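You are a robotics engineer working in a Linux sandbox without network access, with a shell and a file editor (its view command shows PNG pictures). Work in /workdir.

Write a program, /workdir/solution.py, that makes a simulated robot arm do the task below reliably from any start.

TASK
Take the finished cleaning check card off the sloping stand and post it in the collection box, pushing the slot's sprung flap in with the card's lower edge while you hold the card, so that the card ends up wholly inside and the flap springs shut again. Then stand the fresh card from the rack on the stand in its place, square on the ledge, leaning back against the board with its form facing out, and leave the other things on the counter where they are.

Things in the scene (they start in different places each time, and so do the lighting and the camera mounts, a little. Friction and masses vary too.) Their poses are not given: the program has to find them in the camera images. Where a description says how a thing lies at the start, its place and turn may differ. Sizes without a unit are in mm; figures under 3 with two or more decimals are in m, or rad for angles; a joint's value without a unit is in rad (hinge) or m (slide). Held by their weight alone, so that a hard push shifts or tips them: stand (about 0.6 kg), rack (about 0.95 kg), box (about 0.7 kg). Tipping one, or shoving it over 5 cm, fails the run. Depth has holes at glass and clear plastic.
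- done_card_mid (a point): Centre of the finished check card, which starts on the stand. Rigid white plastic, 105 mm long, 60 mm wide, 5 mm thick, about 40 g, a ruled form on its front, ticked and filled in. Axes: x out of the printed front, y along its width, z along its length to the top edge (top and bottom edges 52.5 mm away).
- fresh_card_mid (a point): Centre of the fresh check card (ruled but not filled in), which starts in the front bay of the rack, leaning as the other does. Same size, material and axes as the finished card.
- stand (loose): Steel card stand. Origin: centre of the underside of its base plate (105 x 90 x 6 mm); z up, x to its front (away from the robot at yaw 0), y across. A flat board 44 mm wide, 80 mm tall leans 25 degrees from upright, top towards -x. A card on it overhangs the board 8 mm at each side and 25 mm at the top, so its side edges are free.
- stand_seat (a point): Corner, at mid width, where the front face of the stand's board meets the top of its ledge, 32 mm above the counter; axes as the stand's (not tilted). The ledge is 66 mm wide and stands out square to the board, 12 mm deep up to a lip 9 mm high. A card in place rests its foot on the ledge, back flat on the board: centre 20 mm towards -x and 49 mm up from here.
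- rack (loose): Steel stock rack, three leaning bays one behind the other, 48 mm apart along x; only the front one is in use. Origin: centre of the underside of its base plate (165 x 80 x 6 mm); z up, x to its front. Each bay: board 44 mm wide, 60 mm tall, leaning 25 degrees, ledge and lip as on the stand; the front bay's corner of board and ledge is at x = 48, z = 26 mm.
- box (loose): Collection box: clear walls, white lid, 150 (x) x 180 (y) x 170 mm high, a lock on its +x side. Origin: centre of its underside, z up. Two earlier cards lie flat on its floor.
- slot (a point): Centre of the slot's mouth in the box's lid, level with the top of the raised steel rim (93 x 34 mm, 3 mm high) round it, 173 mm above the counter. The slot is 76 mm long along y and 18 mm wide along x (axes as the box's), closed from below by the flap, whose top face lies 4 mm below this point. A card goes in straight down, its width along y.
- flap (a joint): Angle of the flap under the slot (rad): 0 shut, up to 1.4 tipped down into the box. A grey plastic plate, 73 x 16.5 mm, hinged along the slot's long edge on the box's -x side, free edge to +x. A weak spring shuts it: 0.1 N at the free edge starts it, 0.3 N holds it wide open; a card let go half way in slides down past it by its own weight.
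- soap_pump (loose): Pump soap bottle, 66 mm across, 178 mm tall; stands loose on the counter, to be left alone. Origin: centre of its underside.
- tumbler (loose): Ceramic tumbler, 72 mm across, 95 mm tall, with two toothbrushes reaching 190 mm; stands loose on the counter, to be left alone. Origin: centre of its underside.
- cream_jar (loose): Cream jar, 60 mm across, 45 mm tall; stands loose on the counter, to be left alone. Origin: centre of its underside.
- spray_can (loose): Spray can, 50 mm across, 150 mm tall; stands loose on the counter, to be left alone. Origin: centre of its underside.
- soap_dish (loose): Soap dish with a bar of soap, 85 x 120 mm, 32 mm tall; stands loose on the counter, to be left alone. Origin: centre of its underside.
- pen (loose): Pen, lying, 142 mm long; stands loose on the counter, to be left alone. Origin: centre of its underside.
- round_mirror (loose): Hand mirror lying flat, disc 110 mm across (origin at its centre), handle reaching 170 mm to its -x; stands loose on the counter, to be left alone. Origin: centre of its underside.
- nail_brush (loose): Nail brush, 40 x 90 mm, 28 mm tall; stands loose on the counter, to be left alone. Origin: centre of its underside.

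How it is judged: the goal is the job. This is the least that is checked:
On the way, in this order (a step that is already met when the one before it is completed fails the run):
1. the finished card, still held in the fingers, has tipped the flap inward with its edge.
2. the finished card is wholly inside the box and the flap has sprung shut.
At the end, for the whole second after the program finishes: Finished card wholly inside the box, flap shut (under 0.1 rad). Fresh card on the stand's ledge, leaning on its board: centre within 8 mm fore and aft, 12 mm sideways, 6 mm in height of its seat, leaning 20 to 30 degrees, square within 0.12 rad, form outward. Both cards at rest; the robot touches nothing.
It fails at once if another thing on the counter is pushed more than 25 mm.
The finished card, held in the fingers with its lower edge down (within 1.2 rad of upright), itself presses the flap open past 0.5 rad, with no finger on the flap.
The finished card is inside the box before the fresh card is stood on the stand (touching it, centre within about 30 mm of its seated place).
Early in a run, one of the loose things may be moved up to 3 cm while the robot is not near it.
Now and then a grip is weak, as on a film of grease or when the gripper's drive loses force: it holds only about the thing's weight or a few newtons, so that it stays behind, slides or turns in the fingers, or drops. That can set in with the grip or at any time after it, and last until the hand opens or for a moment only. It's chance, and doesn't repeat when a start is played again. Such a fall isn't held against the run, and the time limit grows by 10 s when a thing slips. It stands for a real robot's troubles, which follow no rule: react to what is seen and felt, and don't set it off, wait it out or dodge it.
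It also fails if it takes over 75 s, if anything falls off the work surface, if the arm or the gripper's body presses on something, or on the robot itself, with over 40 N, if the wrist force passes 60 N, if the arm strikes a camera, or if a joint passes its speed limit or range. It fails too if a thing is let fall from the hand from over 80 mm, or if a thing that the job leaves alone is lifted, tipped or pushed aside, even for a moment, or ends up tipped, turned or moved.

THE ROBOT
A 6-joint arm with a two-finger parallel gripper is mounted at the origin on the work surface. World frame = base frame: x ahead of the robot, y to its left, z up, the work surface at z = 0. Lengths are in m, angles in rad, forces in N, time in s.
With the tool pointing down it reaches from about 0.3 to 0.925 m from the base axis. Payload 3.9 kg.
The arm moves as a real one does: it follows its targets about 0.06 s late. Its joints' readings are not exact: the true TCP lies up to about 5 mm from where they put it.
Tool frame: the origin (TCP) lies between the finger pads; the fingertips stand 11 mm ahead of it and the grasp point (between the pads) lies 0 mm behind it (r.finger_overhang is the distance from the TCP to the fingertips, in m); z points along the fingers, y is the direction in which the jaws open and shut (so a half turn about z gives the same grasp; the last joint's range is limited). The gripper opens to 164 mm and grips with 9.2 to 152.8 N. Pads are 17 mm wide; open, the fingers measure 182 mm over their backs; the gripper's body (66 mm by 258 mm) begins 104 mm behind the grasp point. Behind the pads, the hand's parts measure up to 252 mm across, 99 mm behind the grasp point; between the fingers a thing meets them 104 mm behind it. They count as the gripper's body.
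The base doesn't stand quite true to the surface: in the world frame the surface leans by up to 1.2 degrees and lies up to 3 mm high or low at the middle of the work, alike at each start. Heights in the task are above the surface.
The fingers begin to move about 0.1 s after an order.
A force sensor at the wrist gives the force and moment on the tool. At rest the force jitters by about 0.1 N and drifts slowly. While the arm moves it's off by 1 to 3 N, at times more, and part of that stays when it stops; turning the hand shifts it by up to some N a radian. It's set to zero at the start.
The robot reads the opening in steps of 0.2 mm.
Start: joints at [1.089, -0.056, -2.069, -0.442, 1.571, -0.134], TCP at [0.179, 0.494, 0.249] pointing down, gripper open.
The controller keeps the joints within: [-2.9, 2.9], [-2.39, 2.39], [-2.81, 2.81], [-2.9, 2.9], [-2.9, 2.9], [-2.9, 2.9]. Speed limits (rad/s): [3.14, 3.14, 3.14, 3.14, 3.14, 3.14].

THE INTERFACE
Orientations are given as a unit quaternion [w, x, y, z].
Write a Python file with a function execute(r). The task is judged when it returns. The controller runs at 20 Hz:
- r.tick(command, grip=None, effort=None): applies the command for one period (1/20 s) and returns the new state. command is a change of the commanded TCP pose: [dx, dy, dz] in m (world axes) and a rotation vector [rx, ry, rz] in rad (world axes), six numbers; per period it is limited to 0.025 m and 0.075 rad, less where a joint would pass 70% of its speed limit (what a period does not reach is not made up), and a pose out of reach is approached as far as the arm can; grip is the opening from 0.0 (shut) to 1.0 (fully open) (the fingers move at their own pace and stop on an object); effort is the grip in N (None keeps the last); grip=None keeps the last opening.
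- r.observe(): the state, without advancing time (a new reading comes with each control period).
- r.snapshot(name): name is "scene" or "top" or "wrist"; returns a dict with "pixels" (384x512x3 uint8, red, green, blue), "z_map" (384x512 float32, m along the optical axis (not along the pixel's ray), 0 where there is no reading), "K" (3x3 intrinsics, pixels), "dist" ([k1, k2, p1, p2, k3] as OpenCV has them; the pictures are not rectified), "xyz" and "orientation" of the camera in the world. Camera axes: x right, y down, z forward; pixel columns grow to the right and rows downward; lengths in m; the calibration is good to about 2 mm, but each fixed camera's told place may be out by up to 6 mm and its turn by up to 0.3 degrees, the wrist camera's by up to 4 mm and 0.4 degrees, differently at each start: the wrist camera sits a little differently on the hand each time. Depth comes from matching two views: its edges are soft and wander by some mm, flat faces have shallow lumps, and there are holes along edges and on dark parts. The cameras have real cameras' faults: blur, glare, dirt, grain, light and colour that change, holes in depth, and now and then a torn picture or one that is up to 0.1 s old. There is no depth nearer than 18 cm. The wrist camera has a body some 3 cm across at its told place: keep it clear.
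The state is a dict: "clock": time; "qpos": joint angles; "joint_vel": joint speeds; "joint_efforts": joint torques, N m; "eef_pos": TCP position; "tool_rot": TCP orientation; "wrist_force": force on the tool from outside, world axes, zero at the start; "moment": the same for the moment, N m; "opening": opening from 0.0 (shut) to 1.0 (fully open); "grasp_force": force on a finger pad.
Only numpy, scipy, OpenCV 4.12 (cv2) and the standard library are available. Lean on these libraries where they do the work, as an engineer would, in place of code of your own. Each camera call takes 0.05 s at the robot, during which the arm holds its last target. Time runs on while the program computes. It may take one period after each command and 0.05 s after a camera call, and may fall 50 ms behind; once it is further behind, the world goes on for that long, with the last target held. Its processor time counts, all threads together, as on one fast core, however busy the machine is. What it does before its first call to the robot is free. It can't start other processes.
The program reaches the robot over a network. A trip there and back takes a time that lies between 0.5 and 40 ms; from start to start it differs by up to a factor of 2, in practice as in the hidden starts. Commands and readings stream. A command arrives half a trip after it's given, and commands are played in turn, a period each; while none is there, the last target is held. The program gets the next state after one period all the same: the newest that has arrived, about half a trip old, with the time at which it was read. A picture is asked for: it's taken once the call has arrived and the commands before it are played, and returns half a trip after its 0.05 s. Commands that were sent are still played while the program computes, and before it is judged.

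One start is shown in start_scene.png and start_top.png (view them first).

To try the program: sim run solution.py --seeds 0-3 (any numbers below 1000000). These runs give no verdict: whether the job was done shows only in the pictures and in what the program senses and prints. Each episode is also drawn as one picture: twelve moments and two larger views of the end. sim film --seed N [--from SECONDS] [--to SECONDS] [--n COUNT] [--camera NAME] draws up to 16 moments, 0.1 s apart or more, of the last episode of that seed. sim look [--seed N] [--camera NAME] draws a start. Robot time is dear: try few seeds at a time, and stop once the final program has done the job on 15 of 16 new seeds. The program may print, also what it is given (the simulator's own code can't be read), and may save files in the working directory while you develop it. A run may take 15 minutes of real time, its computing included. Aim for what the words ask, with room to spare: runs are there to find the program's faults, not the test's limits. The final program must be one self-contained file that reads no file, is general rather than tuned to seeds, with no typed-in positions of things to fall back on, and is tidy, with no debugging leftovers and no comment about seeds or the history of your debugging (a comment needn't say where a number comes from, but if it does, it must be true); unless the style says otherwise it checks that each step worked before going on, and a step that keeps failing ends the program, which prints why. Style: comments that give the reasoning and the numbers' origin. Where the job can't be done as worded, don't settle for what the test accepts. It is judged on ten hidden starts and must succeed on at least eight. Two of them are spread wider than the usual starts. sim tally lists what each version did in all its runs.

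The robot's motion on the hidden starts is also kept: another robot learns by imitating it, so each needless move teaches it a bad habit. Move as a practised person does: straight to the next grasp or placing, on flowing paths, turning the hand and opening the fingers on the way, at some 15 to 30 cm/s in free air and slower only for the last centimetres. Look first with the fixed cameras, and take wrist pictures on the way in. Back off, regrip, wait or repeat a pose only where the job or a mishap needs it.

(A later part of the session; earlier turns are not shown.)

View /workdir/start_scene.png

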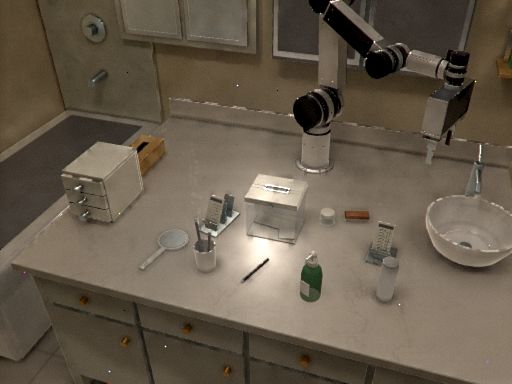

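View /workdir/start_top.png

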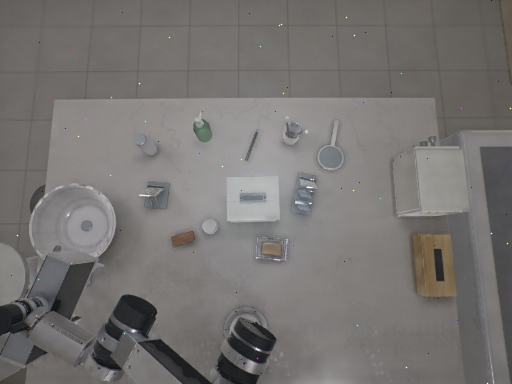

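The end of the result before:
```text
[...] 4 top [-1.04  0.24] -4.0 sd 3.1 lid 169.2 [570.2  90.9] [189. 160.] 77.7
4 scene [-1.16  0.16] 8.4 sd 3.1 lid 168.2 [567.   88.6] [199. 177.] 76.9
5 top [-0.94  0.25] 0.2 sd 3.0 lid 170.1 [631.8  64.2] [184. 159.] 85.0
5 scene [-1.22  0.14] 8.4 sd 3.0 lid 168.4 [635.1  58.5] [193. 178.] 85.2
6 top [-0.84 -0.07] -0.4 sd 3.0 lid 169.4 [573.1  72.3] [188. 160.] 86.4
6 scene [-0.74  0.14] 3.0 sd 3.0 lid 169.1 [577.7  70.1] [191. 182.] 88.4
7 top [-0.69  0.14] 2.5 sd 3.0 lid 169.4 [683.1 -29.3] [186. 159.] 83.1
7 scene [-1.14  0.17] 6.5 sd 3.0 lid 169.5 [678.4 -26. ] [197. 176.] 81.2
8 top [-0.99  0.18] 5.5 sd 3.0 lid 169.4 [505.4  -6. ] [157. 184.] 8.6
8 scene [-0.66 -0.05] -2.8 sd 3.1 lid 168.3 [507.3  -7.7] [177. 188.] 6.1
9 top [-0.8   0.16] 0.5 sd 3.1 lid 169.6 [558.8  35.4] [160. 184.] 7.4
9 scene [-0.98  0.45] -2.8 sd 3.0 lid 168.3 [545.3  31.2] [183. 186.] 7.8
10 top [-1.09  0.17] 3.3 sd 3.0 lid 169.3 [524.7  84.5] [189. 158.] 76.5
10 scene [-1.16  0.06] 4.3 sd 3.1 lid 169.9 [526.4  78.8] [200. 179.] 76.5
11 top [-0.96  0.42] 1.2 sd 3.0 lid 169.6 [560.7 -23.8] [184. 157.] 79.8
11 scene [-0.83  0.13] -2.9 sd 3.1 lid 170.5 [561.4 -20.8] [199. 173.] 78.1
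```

```bash
cd /workdir; cat > base.py <<'E'
import cv2
import numpy as np
from scipy import ndimage, optimize
from scipy.spatial.transform import Rotation as Rot

cv2.setNumThreads(1)
DT = 0.05
LEAN = np.radians(25)
CARD = np.array([0.005, 0.060, 0.105])

def quat_matrix(q):
    return Rot.from_quat(q, scalar_first=True).as_matrix()

def pose(p=(0, 0, 0), yaw=0.0, pitch=0.0, roll=0.0):
    T = np.eye(4)
    T[:3, :3] = Rot.from_euler("ZYX", [yaw, pitch, roll]).as_matrix()
    T[:3, 3] = p
    return T

def apply(T, pts):
    return pts @ T[:3, :3].T + T[:3, 3]

inv = np.linalg.inv

class View:
    rays = {}
    def __init__(self, shot):
        self.rgb, self.z, self.K, self.dist = shot["pixels"], shot["z_map"], shot["K"], shot["dist"]
        self.T = pose(shot["xyz"]); self.T[:3, :3] = quat_matrix(shot["orientation"])
    def cloud(self):
        key = self.K.tobytes()
        if key not in self.rays:
            uv = np.indices(self.z.shape, np.float32)[::-1].reshape(2, -1).T
            xy = cv2.undistortPoints(np.ascontiguousarray(uv)[:, None], self.K, self.dist).reshape(*self.z.shape, 2)
            self.rays[key] = np.dstack([xy, np.ones_like(self.z)])
        z = np.where(self.z > 0, self.z, np.nan)
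        return apply(self.T.astype(np.float32), self.rays[key] * z[..., None])
    def project(self, pts):
        c = apply(inv(self.T), pts)
        xy = c[..., :2] / c[..., 2:]
        r2 = (xy ** 2).sum(-1, keepdims=True)
        k1, k2, _, _, k3 = self.dist
        xy = xy * (1 + r2 * (k1 + r2 * (k2 + r2 * k3)))
        return xy * self.K[[0, 1], [0, 1]] + self.K[:2, 2], c[..., 2]
    def gap(self, pts):
        uv, z = self.project(pts)
        u, v = np.rint(uv[..., 0]).astype(int), np.rint(uv[..., 1]).astype(int)
        h, w = self.z.shape
        seen = self.z[v.clip(0, h - 1), u.clip(0, w - 1)]
        return np.where((seen > 0) & (u >= 0) & (u < w) & (v >= 0) & (v < h), seen - z, np.nan)

def fit_plane(pts, bands):
    A = np.c_[pts[:, :2], np.ones(len(pts))]
    keep = np.ones(len(pts), bool)
    for band in bands:
        c = np.linalg.lstsq(A[keep], pts[keep, 2], rcond=None)[0]
        keep = abs(pts[:, 2] - A @ c) < band
    return c

def in_work(p):
    return (np.hypot(p[..., 0], p[..., 1]) > 0.28) & (p[..., 0] > 0.2) & (p[..., 0] < 0.9) & (abs(p[..., 1]) < 0.52)

def counter_frame(view):
    p = view.cloud()[::3, ::3]
    a, b, c = fit_plane(p[in_work(p) & (abs(p[..., 2]) < 0.035)], (0.015, 0.008, 0.006, 0.006))
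    return pose((0, 0, c), 0, -np.arctan(a), np.arctan(b))

def grid(*axes):
    return np.stack(np.meshgrid(*axes, indexing="ij"), -1).reshape(-1, len(axes))

def find_lid(top):
    p = top.cloud()
    mask = ndimage.binary_opening(in_work(p) & (abs(p[..., 2] - 0.170) < 0.015))
    labels, n = ndimage.label(mask)
    lid = p[labels == np.argmax(np.bincount(labels.ravel())[1:]) + 1]
    (x, y), (a, b), deg = cv2.minAreaRect(lid[:, :2].astype(np.float32))
    yaw = np.radians((deg + (90 if a > b else 0) + 90) % 180 - 90)
    return pose((x, y, 0.173), yaw)

FACE = grid([0.0025], [-0.022, -0.008, 0.008, 0.022], [-0.03, -0.01, 0.015, 0.04])
AROUND = np.r_[grid([0.0025], [-0.042, 0.042], [-0.01, 0.015, 0.04]), grid([0.0025], [-0.02, 0, 0.02], [0.068])]

def card_scores(views, centres, yaw):
    turn = pose(yaw=yaw, pitch=-LEAN)
    pts = centres[:, None] + apply(turn, np.r_[FACE, AROUND])
    score = 0
    for v in views:
        gap = v.gap(pts)
        face, around = gap[:, :len(FACE)], gap[:, len(FACE):]
        along = np.abs(turn[:3, 0] @ (centres - v.T[:3, 3]).T) / np.linalg.norm(centres - v.T[:3, 3], axis=1)
        off = face * np.maximum(along, 0.25)[:, None] / 0.010
        score = score + np.nan_to_num(np.where(off > 0, np.maximum(1 - off ** 2, -1), np.maximum(1 - off ** 2, 0))).mean(1) - (abs(around) < 0.02).mean(1)
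    return score

def find_cards(views, slot):
    pts = np.concatenate([v.cloud().reshape(-1, 3) for v in views])
    pts = pts[in_work(pts) & (abs(pts[:, 2] - 0.105) < 0.01)]
    pts = pts[(abs(apply(inv(slot), pts)[:, :2]) > [0.085, 0.10]).any(1)]
    cells, n = np.unique(np.rint(pts[:, :2] / 0.006), axis=0, return_counts=True)
    cells = cells[n > 1] * 0.006
    found = []
    for yaw in np.arange(-0.9, 0.91, 0.15):
        c = np.c_[cells + 0.010 * np.array([np.cos(yaw), np.sin(yaw)]), np.full(len(cells), 0.078)]
        found.append(np.c_[c, np.full(len(c), yaw), card_scores(views, c, yaw)])
    found = np.concatenate(found)
    out = []
    for _ in range(3):
        best = found[found[:, 4].argmax()]
        near = np.linalg.norm(found[:, :2] - best[:2], axis=1) < 0.07
        w = np.clip(found[near, 4] - best[4] + 0.25, 0, None)
        x, y, z, yaw = np.average(found[near, :4], 0, w)
        T = pose((x, y, 0), yaw)
        q = apply(inv(T), views[0].cloud().reshape(-1, 3))
        behind = ((abs(q[:, 0] + 0.095) < 0.05) & (abs(q[:, 1]) < 0.035) & (abs(q[:, 2] - 0.07) < 0.017)).sum()
        out.append((x, y, yaw, best[4], behind))
        found = found[~near]
        if not len(found): break
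    return out
E
cat > t1.py <<'E'
from base import *
import pickle,time
np.set_printoptions(precision=3,suppress=True,linewidth=200)
for i in range(12):
    g=pickle.load(open('data/g%03d.pkl'%i,'rb'));t=time.time()
    vs=[View(g[n][0]) for n in('top','scene')]
    for v in vs: v.T=inv(counter_frame(v))@v.T
    slot=find_lid(vs[0]); c=find_cards(vs,slot)
    print(i,slot[:2,3],*[np.array(x) for x in c],round(time.time()-t,2))
E
OMP_NUM_THREADS=1 python3 t1.py
```

```text
0 [0.527 0.023] [ 0.466 -0.345 -0.3    1.173  0.   ] [ 0.507  0.229 -0.233  1.051 53.   ] [0.329 0.522 0.881 0.812 0.   ] 0.2
1 [0.456 0.055] [ 0.568  0.303  0.026  1.516 35.   ] [ 0.614 -0.313 -0.272  1.352  0.   ] [0.336 0.517 0.849 0.782 0.   ] 0.11
2 [ 0.536 -0.021] [ 0.442  0.394 -0.063  1.211 45.   ] [ 0.402 -0.199 -0.583  1.042  0.   ] [ 0.76  -0.141 -0.859  0.486  0.   ] 0.09
3 [0.638 0.004] [ 0.406  0.325  0.156  1.553 50.   ] [ 0.417 -0.303 -0.284  1.525  0.   ] [0.657 0.394 0.395 0.678 0.   ] 0.11
4 [0.568 0.092] [ 0.508  0.354 -0.018  1.589 34.   ] [ 0.514 -0.213 -0.3    1.481  0.   ] [0.341 0.514 0.849 0.64  0.   ] 0.1
5 [0.629 0.065] [ 0.412  0.317 -0.15   1.656  0.   ] [ 0.454 -0.222 -0.222  1.58  60.   ] [0.329 0.518 0.854 0.731 0.   ] 0.1
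6 [0.571 0.072] [ 0.592  0.239 -0.054  1.309  0.   ] [ 0.592 -0.394  0.058  1.309 47.   ] [0.345 0.511 0.833 0.568 0.   ] 0.1
7 [ 0.681 -0.029] [ 0.49  -0.312  0.     1.57   0.   ] [ 0.461  0.307  0.108  1.517 40.   ] [ 0.702 -0.206 -0.821  0.624  1.   ] 0.11
8 [ 0.503 -0.005] [ 0.52  -0.407 -0.182  1.617 38.   ] [ 0.559  0.184 -0.057  1.517  0.   ] [0.652 0.356 0.789 0.483 0.   ] 0.08
9 [0.556 0.036] [ 0.548 -0.28  -0.421  0.974 23.   ] [0.58  0.362 0.25  0.792 0.   ] [0.336 0.525 0.647 0.731 0.   ] 0.09
10 [0.522 0.085] [ 0.61  -0.191 -0.084  1.171 43.   ] [ 0.509  0.418 -0.141  0.736  0.   ] [0.321 0.519 0.807 0.644 0.   ] 0.09
11 [ 0.558 -0.023] [ 0.64   0.243  0.028  1.608 33.   ] [ 0.617 -0.263  0.094  1.172  0.   ] [0.695 0.34  0.293 0.295 0.   ] 0.09
```

```bash
cd /workdir; python3 - <<'E'
s=open('base.py').read()
s=s[:s.index('FACE = grid')]+'''
FACE = grid([0.0025], [-0.024, -0.012, 0, 0.012, 0.024], [-0.03, -0.01, 0.015, 0.04])
AROUND = np.r_[grid([0.0025], [-0.040, 0.040], [-0.01, 0.015, 0.04]), grid([0.0025], [-0.02, 0, 0.02], [0.066])]

def card_scores(view, centres, yaw):
    turn = pose(yaw=yaw, pitch=-LEAN)
    gap = view.gap(centres[:, None] + apply(turn, np.r_[FACE, AROUND]))
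    face, around = gap[:, :len(FACE)], gap[:, len(FACE):]
    ray = centres[0] - view.T[:3, 3]
    off = face * max(abs(turn[:3, 0] @ ray) / np.linalg.norm(ray), 0.3) / 0.009
    fit = np.maximum(1 - off ** 2, np.where(off > 0, -1, 0))
    return np.nan_to_num(fit).mean(1) - (abs(around) < 0.02).mean(1)

def find_cards(views, slot):
    clouds = [v.cloud().reshape(-1, 3) for v in views]
    clouds = [p[in_work(p) & (p[:, 2] > 0.05) & (p[:, 2] < 0.21)] for p in clouds]
    clouds = [p[(abs(apply(inv(slot), p)[:, :2]) > [0.09, 0.10]).any(1)] for p in clouds]
    pts = np.concatenate(clouds)
    high = pts[abs(pts[:, 2] - 0.11) < 0.015]
    cell = 0.01
    ij = np.rint((high[:, :2] + [0, 0.6]) / cell).astype(int)
    count = np.zeros((100, 120), int)
    np.add.at(count, tuple(ij.T), 1)
    labels, n = ndimage.label(count > 1, np.ones((3, 3)))
    steps = np.arange(-7, 8) * 0.004
    yaws = np.arange(-0.9, 0.91, 0.1)
    out = []
    for k in range(1, n + 1):
        blob = high[labels[tuple(ij.T)] == k]
        if len(blob) < 20: continue
        mid = np.median(blob[:, :2], 0)
        centres = grid(mid[0] + 0.012 + steps, mid[1] + steps, [0.078])
        a, b = (np.array([card_scores(v, centres, yaw) for yaw in yaws]).reshape(-1, len(steps), len(steps)) for v in views)
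        score = (ndimage.maximum_filter(a, (1, 3, 3)) + ndimage.maximum_filter(b, (1, 5, 5))).reshape(len(yaws), -1)
        w = np.clip(score - score.max() + 0.15, 0, None)
        yaw = np.average(yaws, weights=w.sum(1)); x, y, _ = np.average(centres, 0, w.sum(0))
        q = apply(inv(pose((x, y, 0), yaw)), clouds[0])
        behind = ((abs(q[:, 0] + 0.095) < 0.05) & (abs(q[:, 1]) < 0.04) & (abs(q[:, 2] - 0.07) < 0.017)).sum()
        tall = ((np.linalg.norm(pts[:, :2] - mid, axis=1) < 0.04) & (pts[:, 2] > 0.142)).sum()
        out.append((x, y, yaw, score.max(), behind, tall))
    return sorted(out, key=lambda c: -c[3])[:4]
'''
open('base.py','w').write(s)
E
OMP_NUM_THREADS=1 python3 t1.py
```

```text
0 [0.527 0.023] [ 0.506  0.226 -0.306  1.605 53.     0.   ] [ 0.464 -0.35   0.1    1.455  0.     0.   ] [ 0.764 -0.14  -0.9    0.5    0.    40.   ] [  0.74    0.426  -0.394   0.398   0.    217.   ] 0.37
1 [0.456 0.055] [ 0.566  0.303 -0.014  1.453 27.     0.   ] [ 0.613 -0.317 -0.185  1.412  0.     0.   ] [  0.69    0.411  -0.585   0.401   0.    187.   ] [ 0.762 -0.164 -0.713  0.252  4.    26.   ] 0.31
2 [ 0.536 -0.021] [ 0.446  0.392 -0.095  1.566 58.     0.   ] [ 0.406 -0.199 -0.249  1.325  0.     0.   ] [  0.731   0.362  -0.023   0.391   0.    157.   ] [ 0.403  0.506  0.9   -0.196 39.     0.   ] 0.26
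3 [0.638 0.004] [ 0.405  0.327  0.1    1.66  59.     0.   ] [ 0.415 -0.299 -0.123  1.457  0.     0.   ] [  0.678   0.388   0.506   0.338   0.    237.   ] [ 0.393  0.509  0.886 -0.103  0.     0.   ] 0.27
4 [0.568 0.092] [ 0.512  0.351  0.012  1.531 41.     0.   ] [ 0.511 -0.216 -0.223  1.293  0.     0.   ] [  0.706   0.359  -0.618   0.316   0.    174.   ] [ 0.735 -0.154 -0.019  0.242 31.    37.   ] 0.28
5 [0.629 0.065] [ 0.453 -0.218 -0.157  1.477 56.     0.   ] [ 0.412  0.32  -0.187  1.365  0.     0.   ] [ 0.777 -0.185 -0.791  0.436 33.    30.   ] [  0.677   0.373  -0.727   0.382   0.    186.   ] 0.28
6 [0.571 0.072] [ 0.592  0.239 -0.134  1.407  0.     0.   ] [ 0.592 -0.394  0.111  1.376 48.     0.   ] [  0.718   0.362  -0.869   0.229   0.    186.   ] [ 0.388  0.498  0.867 -0.138  0.     0.   ] 0.23
7 [ 0.681 -0.029] [ 0.492 -0.32   0.088  1.542  0.     0.   ] [ 0.461  0.303 -0.018  1.474 45.     0.   ] [ 0.703 -0.207 -0.856  0.453  0.    26.   ] [0.376 0.5   0.9   0.394 0.    0.   ] 0.28
8 [ 0.503 -0.005] [ 0.52  -0.404 -0.16   1.602 39.     0.   ] [ 0.557  0.181 -0.092  1.544  0.     0.   ] [  0.66    0.366  -0.477   0.491   0.    160.   ] [  0.672   0.368  -0.568   0.293   0.    198.   ] 0.28
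9 [0.556 0.036] [ 0.549 -0.283 -0.193  1.554 25.     0.   ] [0.575 0.363 0.187 1.329 0.    0.   ] [  0.713   0.384  -0.281   0.493   4.    212.   ] [ 0.39   0.503  0.882 -0.118  0.     0.   ] 0.16
10 [0.522 0.085] [ 0.612 -0.188 -0.026  1.243 44.     0.   ] [ 0.508  0.419 -0.061  0.639  0.     0.   ] [  0.719   0.402  -0.829   0.343   0.    191.   ] [ 0.802 -0.168  0.442  0.233 24.    33.   ] 0.27
11 [ 0.558 -0.023] [ 0.641  0.24   0.004  1.578 33.     0.   ] [ 0.618 -0.267  0.145  1.342  0.     0.   ] [  0.715   0.347  -0.878   0.35    0.    171.   ] [0.387 0.503 0.889 0.087 0.    0.   ] 0.23
```

```bash
cd /workdir; cat > rec.py <<'E'

# ---- development recorder ----
import pickle as _pk, glob as _gl, time as _tm, traceback as _tb
class _Rec:
    def __init__(s, r): s.r=r; s.log=[]; s.shots=[]; s.finger_overhang=r.finger_overhang; s.MotionError=r.MotionError; s.last=None
    def observe(s): s.last=s.r.observe(); return s.last
    def tick(s, c, grip=None, effort=None):
        s.last=s.r.tick(c, grip=grip, effort=effort); s.log.append((np.array(c), grip, effort, s.last)); return s.last
    def snapshot(s, n):
        d=s.r.snapshot(n); s.shots.append((n, len(s.log), s.r.observe(), d)); return d
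_exe = execute
def execute(r):
    R=_Rec(r)
    try: _exe(R)
    except Exception: print(_tb.format_exc())
    i=len(_gl.glob('data/r*.pkl')); print('rec', i, 'clock', R.last['clock'])
    _pk.dump(dict(log=R.log, shots=R.shots, notes=globals().get('_NOTES')), open('data/r%03d.pkl'%i,'wb'))
E
cat > ex1.py <<'E'
FLIP = np.diag([1., -1, -1, 1])
def to_vec(T): return np.r_[T[:3,3], Rot.from_matrix(T[:3,:3]).as_euler('ZYX')]
def to_pose(v): return pose(v[:3], *v[3:])
class Arm:
    def __init__(s, r, W):
        s.r=r; s.W=W; s.state=r.observe(); s.cmd=s.hand(); s.w=np.hanning(10)[1:-1]; s.w/=s.w.sum()
        s.trail=[to_vec(s.cmd)]*len(s.w); s.grip=None; s.effort=None
    def hand(s):
        T=pose(s.state['eef_pos']); T[:3,:3]=quat_matrix(s.state['tool_rot']); return inv(s.W)@T@FLIP
    def step(s, v):
        s.trail=s.trail[1:]+[v]; T=to_pose(s.w@np.array(s.trail))
        a,b=s.W@s.cmd,s.W@T
        s.state=s.r.tick(np.r_[b[:3,3]-a[:3,3],Rot.from_matrix(b[:3,:3]@a[:3,:3].T).as_rotvec()],grip=s.grip,effort=s.effort); s.cmd=T
    def go(s,T,speed,each=None):
        a,b=s.trail[-1],to_vec(T)
        n=int(np.ceil(max(np.linalg.norm(b[:3]-a[:3])/speed,np.linalg.norm(b[3:]-a[3:])/1.0)/DT))
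        for k in range(1,n+1):
            s.step(a+(b-a)*k/n)
            if each: each(k)
    def settle(s,n=9,each=None):
        for k in range(n):
            s.step(s.trail[-1])
            if each: each(k)
def execute(r):
    vs=[View(r.snapshot(n)) for n in('top','scene')]
    Ws=[counter_frame(v) for v in vs]
    for v,W in zip(vs,Ws): v.T=inv(W)@v.T
    W=to_pose((to_vec(Ws[0])+to_vec(Ws[1]))/2)
    slot=find_lid(vs[0]); c=[x for x in find_cards(vs,slot) if x[5]<5][:2]; c.sort(key=lambda x:x[4])
    done=pose((c[0][0],c[0][1],0.081),c[0][2],-LEAN); fresh=pose((c[1][0],c[1][1],0.075),c[1][2],-LEAN)
    a=Arm(r,W); a.grip=0.62
    print(a.state['clock'],to_vec(W))
    snap=lambda k=0:r.snapshot('wrist')
    a.go(pose((0.42,0.15,0.27),0.5,-0.2),0.28)
    a.go(done@pose((0,0,0.18)),0.28)
    a.go(done@pose((0,0,0.10)),0.10,lambda k:k%4==0 and snap())
    a.settle(12);snap();snap();print(to_vec(a.hand())-to_vec(a.cmd),a.state['qpos'])
    a.go(done@pose((0,0,0.05),0,0.26)@pose((0,0,0.05)),0.1);a.settle(12);snap()
    a.go(done@pose((0,0,0.22)),0.2)
    a.go(slot@pose((0,0,0.14)),0.28);a.settle(12);snap();snap();print(to_vec(a.hand())-to_vec(a.cmd),a.state['qpos'])
    a.go(fresh@pose((0,0,0.2)),0.28)
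    a.go(fresh@pose((0,0,0.10)),0.15);a.settle(12);snap();print(to_vec(a.hand())-to_vec(a.cmd),a.state['qpos'])
E
cat base.py ex1.py rec.py > dev.py; sim run dev.py --seeds 2; sim run dev.py --seeds 6
```

```text
seed 2: ran (12.48 s, 0.17 s of it while the program computed)
  peaks (forces smoothed over 0.04 s; joint_speed as a share of its limit): {'wrist_N': 4.1, 'joint_speed': 0.52}
  printed:
    0.2833 [0.00000000e+00 0.00000000e+00 8.92103938e-03 8.67361738e-19
     1.52303684e-02 6.94519118e-03]
    [ 0.00733763 -0.00660979  0.01568196  0.00067773  0.011596    0.00475838] [-0.80434322 -0.21788456 -2.8098378  -1.3694742   1.78840122 -0.51787206]
    [ 0.0062637  -0.00583816  0.01416374 -0.0002015   0.0141742   0.00651717] [-0.18743824 -0.04563418 -1.80765662 -0.16090429  1.58153398  0.01660577]
    [ 6.48411410e-03 -5.37883701e-03  1.47496768e-02 -4.86493920e-05
      1.34437673e-02  7.06594762e-03] [ 0.78739353  0.18334708 -2.36215231 -1.25136984  1.26801204  0.84001616]
    rec 0 clock 11.125
seed 2 drawn, picture: /workdir/pics/film_13_2.png
1 run
seed 6: ran (11.7 s, 0.15 s of it while the program computed)
  peaks (forces smoothed over 0.04 s; joint_speed as a share of its limit): {'wrist_N': 4.36, 'joint_speed': 0.52}
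  printed:
    0.2667 [0.00000000e+00 0.00000000e+00 8.75686583e-03 1.08420217e-19
     1.39512044e-02 1.29834791e-03]
    [-0.00013966  0.00019323  0.00023034  0.00011679 -0.00075701 -0.00062868] [ 0.4031522   0.30770388 -2.35294001 -1.45835496  1.35799723  0.4976731 ]
    [-0.00010005  0.00074294  0.00083942  0.00043037 -0.0021388  -0.00031499] [ 0.00342508  0.02568375 -1.78579258 -0.22884726  1.57168965  0.06479028]
    [ 2.16471035e-04  3.57621134e-05  1.10036938e-03  2.54243389e-04
     -1.94825164e-03 -9.20663547e-04] [-0.87992595  0.39146931 -2.09637721 -1.15834307  1.92360907 -0.94708495]
    rec 1 clock 10.3417
seed 6 drawn, picture: /workdir/pics/film_14_6.png
1 run
```

```bash
cd /workdir; cat > vs.py <<'E'
import sys
from base import *
import pickle
def show(files,out='v.png',sel=None,cols=3):
    ims=[]
    for f in files:
        g=pickle.load(open(f,'rb'))
        sh=[s for s in g['shots'] if s[0]=='wrist']
        for k,(n,i,st,d) in enumerate(sh):
            if sel and k not in sel: continue
            v=View(d);z=v.cloud()[...,2]
            im=cv2.applyColorMap((np.clip(np.nan_to_num((z+.02)/.22),0,1)*255).astype(np.uint8),cv2.COLORMAP_TURBO); im[np.isnan(z)]=0
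            a=np.ascontiguousarray(d['pixels'][:280,:,::-1]); a=np.clip(a*(200/np.percentile(a,98)),0,255).astype(np.uint8)
            cv2.putText(a,'%d t=%.2f'%(k,st['clock']),(5,15),0,.5,(0,0,255))
            ims.append(np.vstack([a,im[:280]]))
    while len(ims)%cols: ims.append(ims[0]*0)
    cv2.imwrite(out,np.vstack([np.hstack(ims[i:i+cols]) for i in range(0,len(ims),cols)]))
if __name__=='__main__': show(['data/r%03d.pkl'%int(sys.argv[1])],sys.argv[2] if len(sys.argv)>2 else 'v.png',eval(sys.argv[3]) if len(sys.argv)>3 else None)
E
python3 vs.py 0 v.png; python3 vs.py 1 v2.png
```

View /workdir/v.png

View /workdir/v2.png

View /workdir/pics/film_13_2.png

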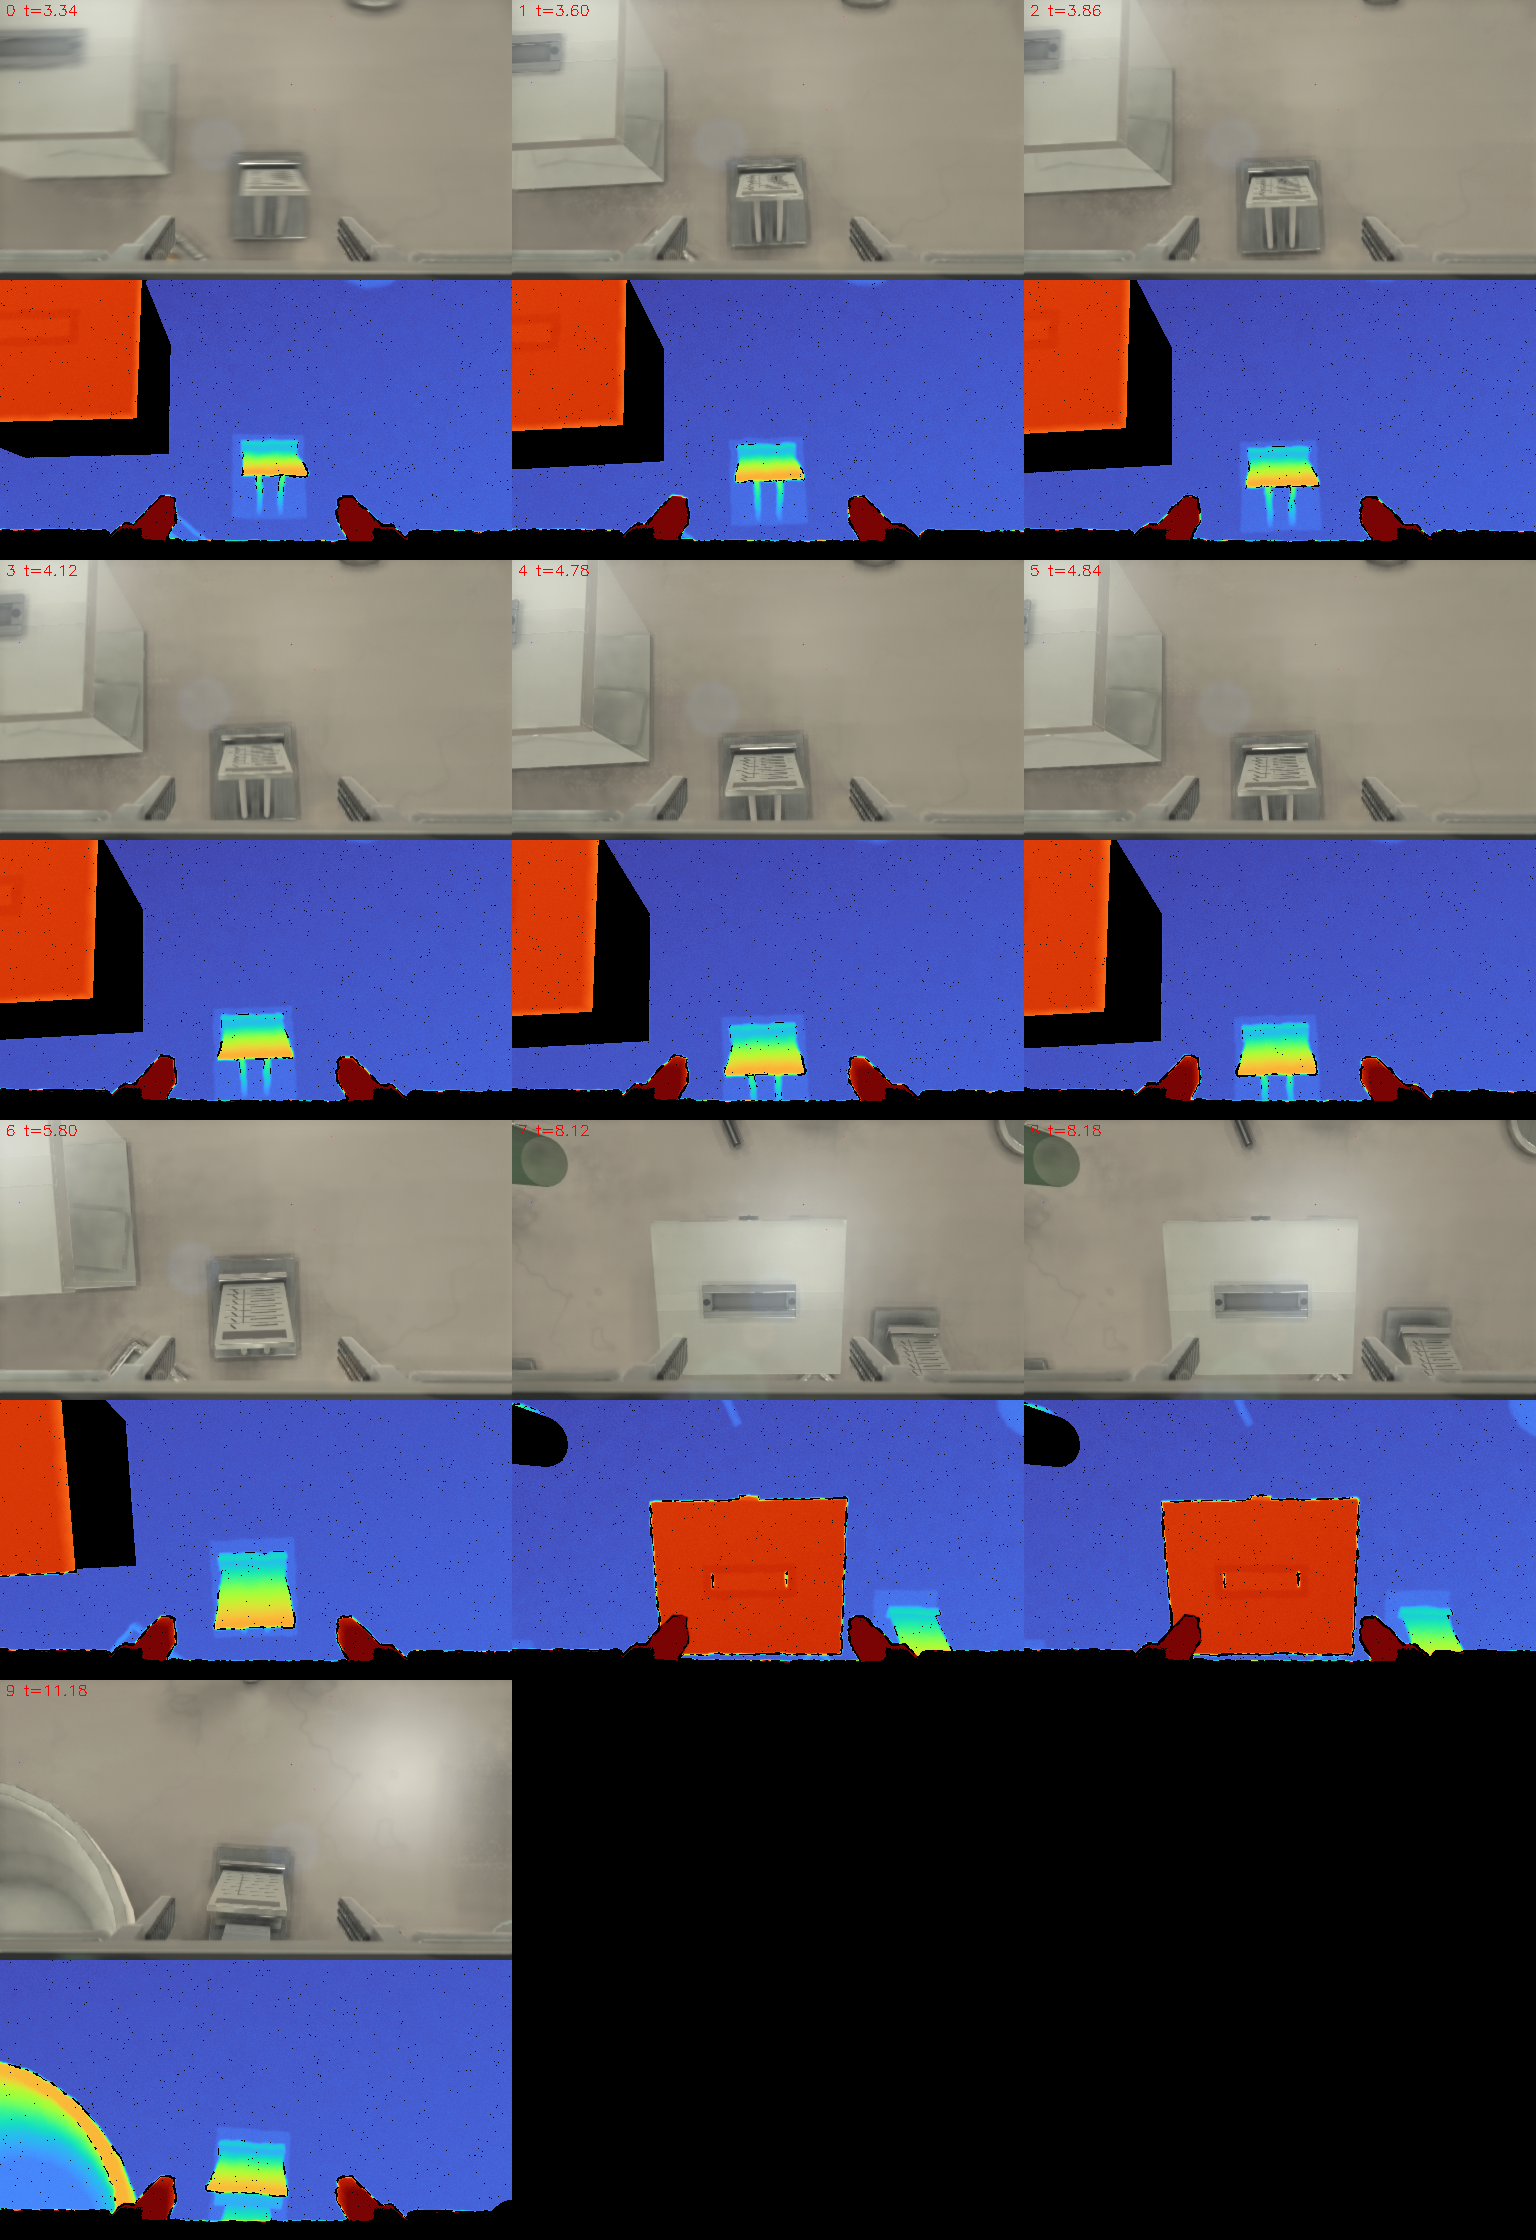

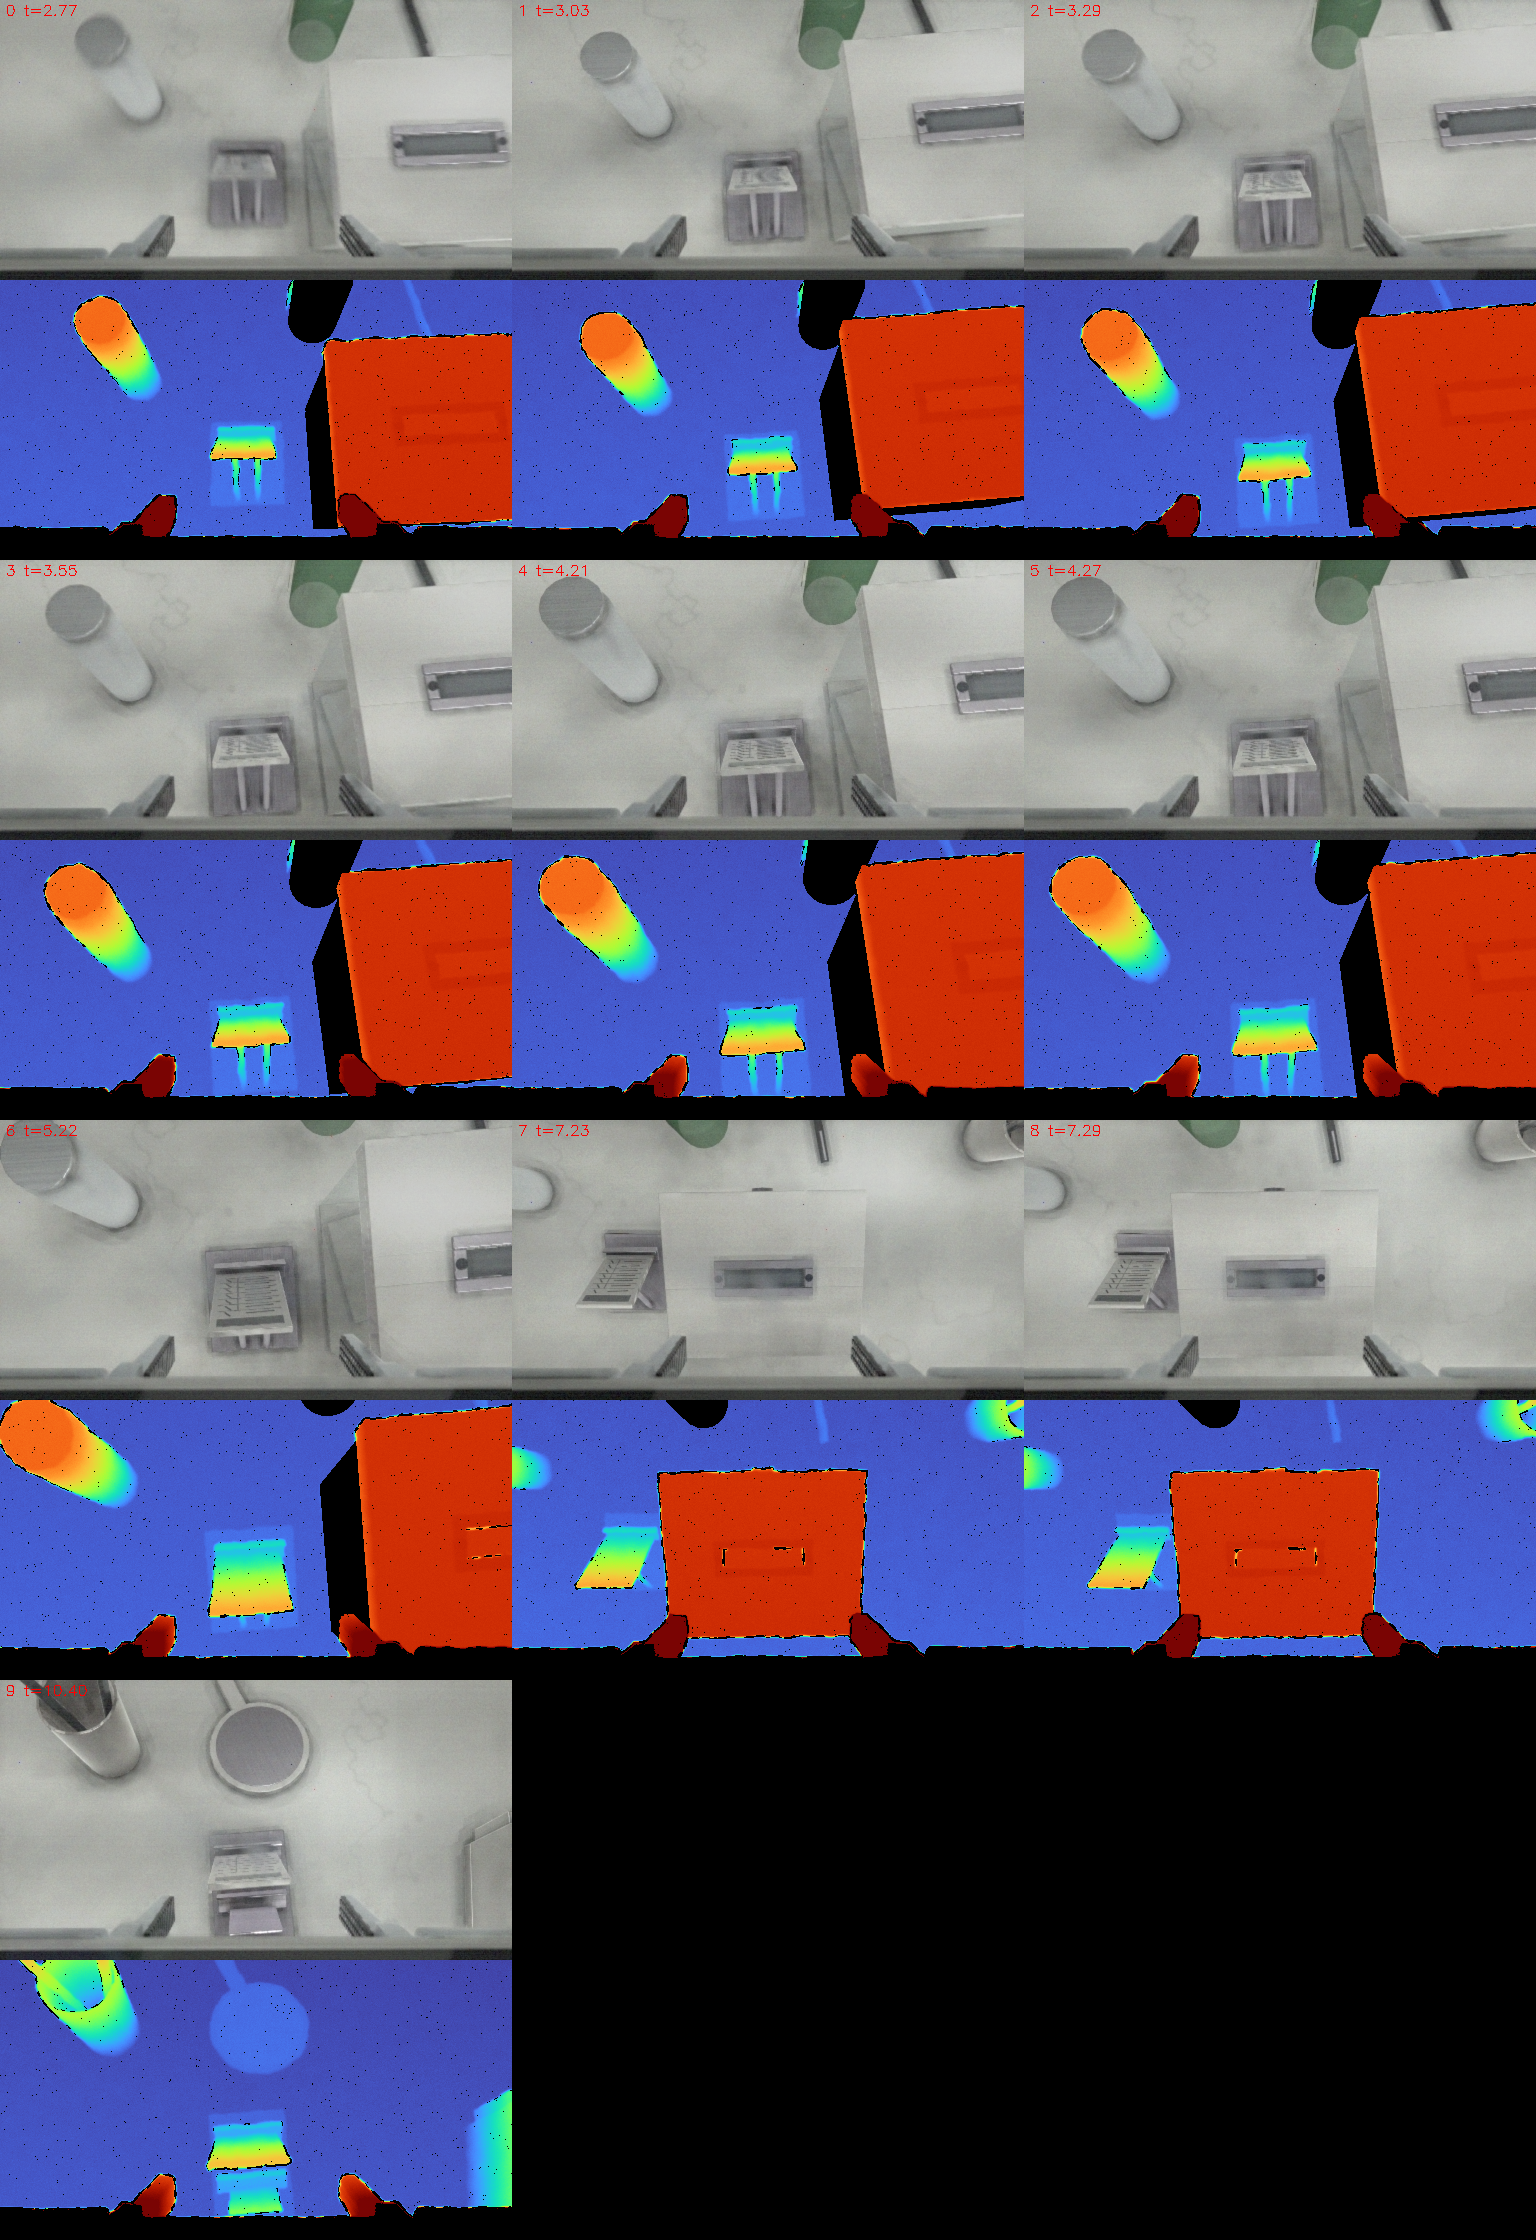

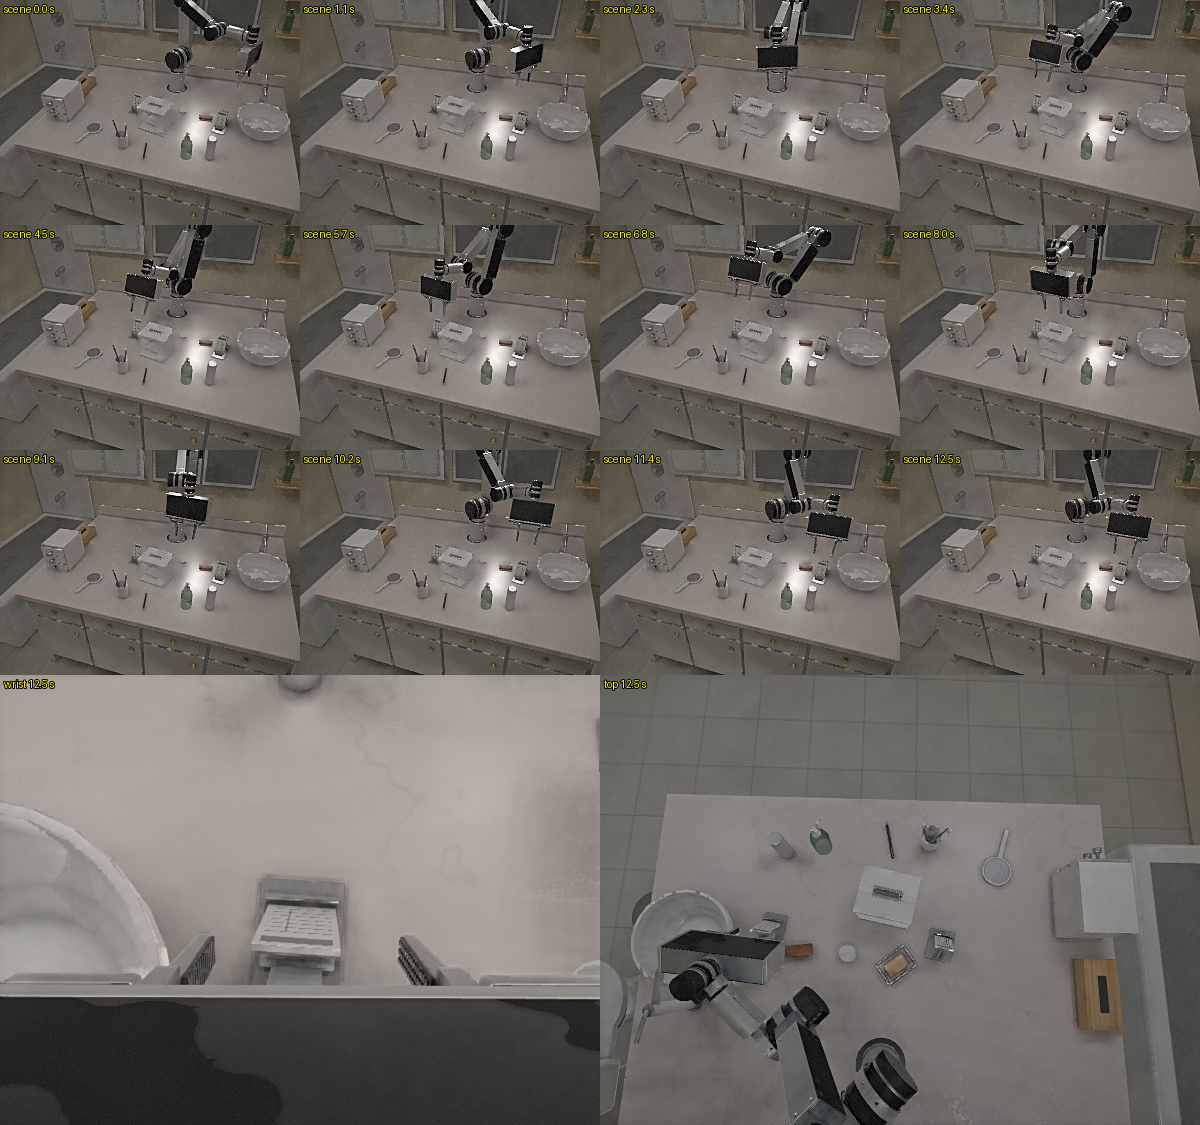

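```bash
cd /workdir; cat > fk.py <<'E'
from base import *
import pickle
np.set_printoptions(precision=4,suppress=True,linewidth=200)
S=[l[3] for i in (0,1) for l in pickle.load(open('data/r%03d.pkl'%i,'rb'))['log']]
q=np.array([s['qpos'] for s in S]);P=np.array([s['eef_pos'] for s in S]);Z=np.array([quat_matrix(s['tool_rot'])[:,2] for s in S])
c,s=np.cos(q[:,0]),np.sin(q[:,0])
rad=lambda V:V[:,0]*c+V[:,1]*s; lat=lambda V:-V[:,0]*s+V[:,1]*c
a2=q[:,1];a3=q[:,1]-q[:,2];a4=a3+q[:,3]
o=np.zeros(len(q));l=o+1
A=np.vstack([np.c_[o,np.sin(a2),np.sin(a3),np.sin(a4),o,rad(Z)],np.c_[l,np.cos(a2),np.cos(a3),np.cos(a4),o,Z[:,2]],np.c_[o,o,o,o,l,lat(Z)]])
b=np.r_[rad(P),P[:,2],lat(P)]
x=np.linalg.lstsq(A,b,rcond=None)[0];print(x,abs(A@x-b).max())
d1,L2,L3,L4,d4,L6=x
def ik(p,yaw,pitch):
    z=-pose(yaw=yaw,pitch=pitch)[:3,2];w=np.array(p)-L6*z
    q1=np.arctan2(w[1],w[0])-np.arcsin(d4/np.hypot(*w[:2]));e=np.array([np.cos(q1),np.sin(q1),0])
    a4=np.arctan2(z@e,z[2])-np.pi/2
    r=w@e-L4*np.sin(a4);h=w[2]-d1-L4*np.cos(a4)
    return -np.arccos((r*r+h*h-L2*L2-L3*L3)/(2*L2*L3))
for p in [(.33,.15,.13),(.33,.2,.2),(.37,.2,.13),(.37,.2,.2),(.36,.15,.28),(.45,.2,.13)]:
    print(p,np.array([ik(p,0,np.radians(-t)) for t in (25,20,15,10,5,0)]))
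for p in [(.68,.1,.3),(.72,.1,.3),(.76,.1,.3),(.8,.1,.3)]:
    print(p,np.array([ik(p,0,np.radians(t)) for t in (0,5,10,15,20,25)]))
for p in [(.4,0,.01),(.5,0,.01),(.6,0,.01),(.7,0,.01),(.4,0,.2),(.5,0,.2),(.6,0,.2),(.7,0,.2)]:
    print(p,np.array([ik(p,0,np.radians(t)) for t in (-60,-45,-30,0,30,45,60,75)]))
E
python3 fk.py 2>&1 | grep -v -i -e warn -e return
```

```text
[0.2735 0.423  0.3556 0.2226 0.0702 0.2943] 9.43689570931383e-16
(0.33, 0.15, 0.13) [    nan -3.0245 -2.9141 -2.8212 -2.7335 -2.6482]
(0.33, 0.2, 0.2) [-2.8504 -2.7684 -2.6883 -2.6091 -2.5303 -2.4518]
(0.37, 0.2, 0.13) [-2.917  -2.846  -2.7695 -2.6901 -2.6091 -2.5269]
(0.37, 0.2, 0.2) [-2.797  -2.7165 -2.6354 -2.5539 -2.472  -2.3898]
(0.36, 0.15, 0.28) [-2.6661 -2.5814 -2.4977 -2.4147 -2.3322 -2.2501]
(0.45, 0.2, 0.13) [-2.7224 -2.664  -2.5953 -2.5198 -2.4393 -2.3553]
(0.68, 0.1, 0.3) [-1.5372 -1.4133 -1.2804 -1.136  -0.9758 -0.7912]
(0.72, 0.1, 0.3) [-1.4092 -1.2754 -1.1284 -0.9634 -0.7699 -0.518 ]
(0.76, 0.1, 0.3) [-1.2674 -1.1197 -0.9516 -0.7513 -0.4818     nan]
(0.8, 0.1, 0.3) [-1.1071 -0.9379 -0.7328 -0.4475     nan     nan]
(0.4, 0, 0.01) [-2.3623 -2.6294 -2.8655 -2.7253 -2.183  -1.8959 -1.5998 -1.2905]
(0.5, 0, 0.01) [-2.2834 -2.5271 -2.672  -2.4423 -1.8824 -1.5577 -1.1967 -0.7577]
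(0.6, 0, 0.01) [-2.131  -2.3395 -2.4244 -2.1518 -1.5426 -1.146  -0.5981     nan]
(0.7, 0, 0.01) [-1.9206 -2.1021 -2.1513 -1.8397 -1.1267 -0.4995     nan     nan]
(0.4, 0, 0.2) [-2.9094     nan -2.9965 -2.4275 -1.9027 -1.6421 -1.3825 -1.1246]
(0.5, 0, 0.2) [-2.7433 -2.8685 -2.7419 -2.2223 -1.6283 -1.3063 -0.9499 -0.492 ]
(0.6, 0, 0.2) [-2.4992 -2.5727 -2.4717 -1.9714 -1.2896 -0.8491     nan     nan]
(0.7, 0, 0.2) [-2.23   -2.2843 -2.1885 -1.6778 -0.8244     nan     nan     nan]
```

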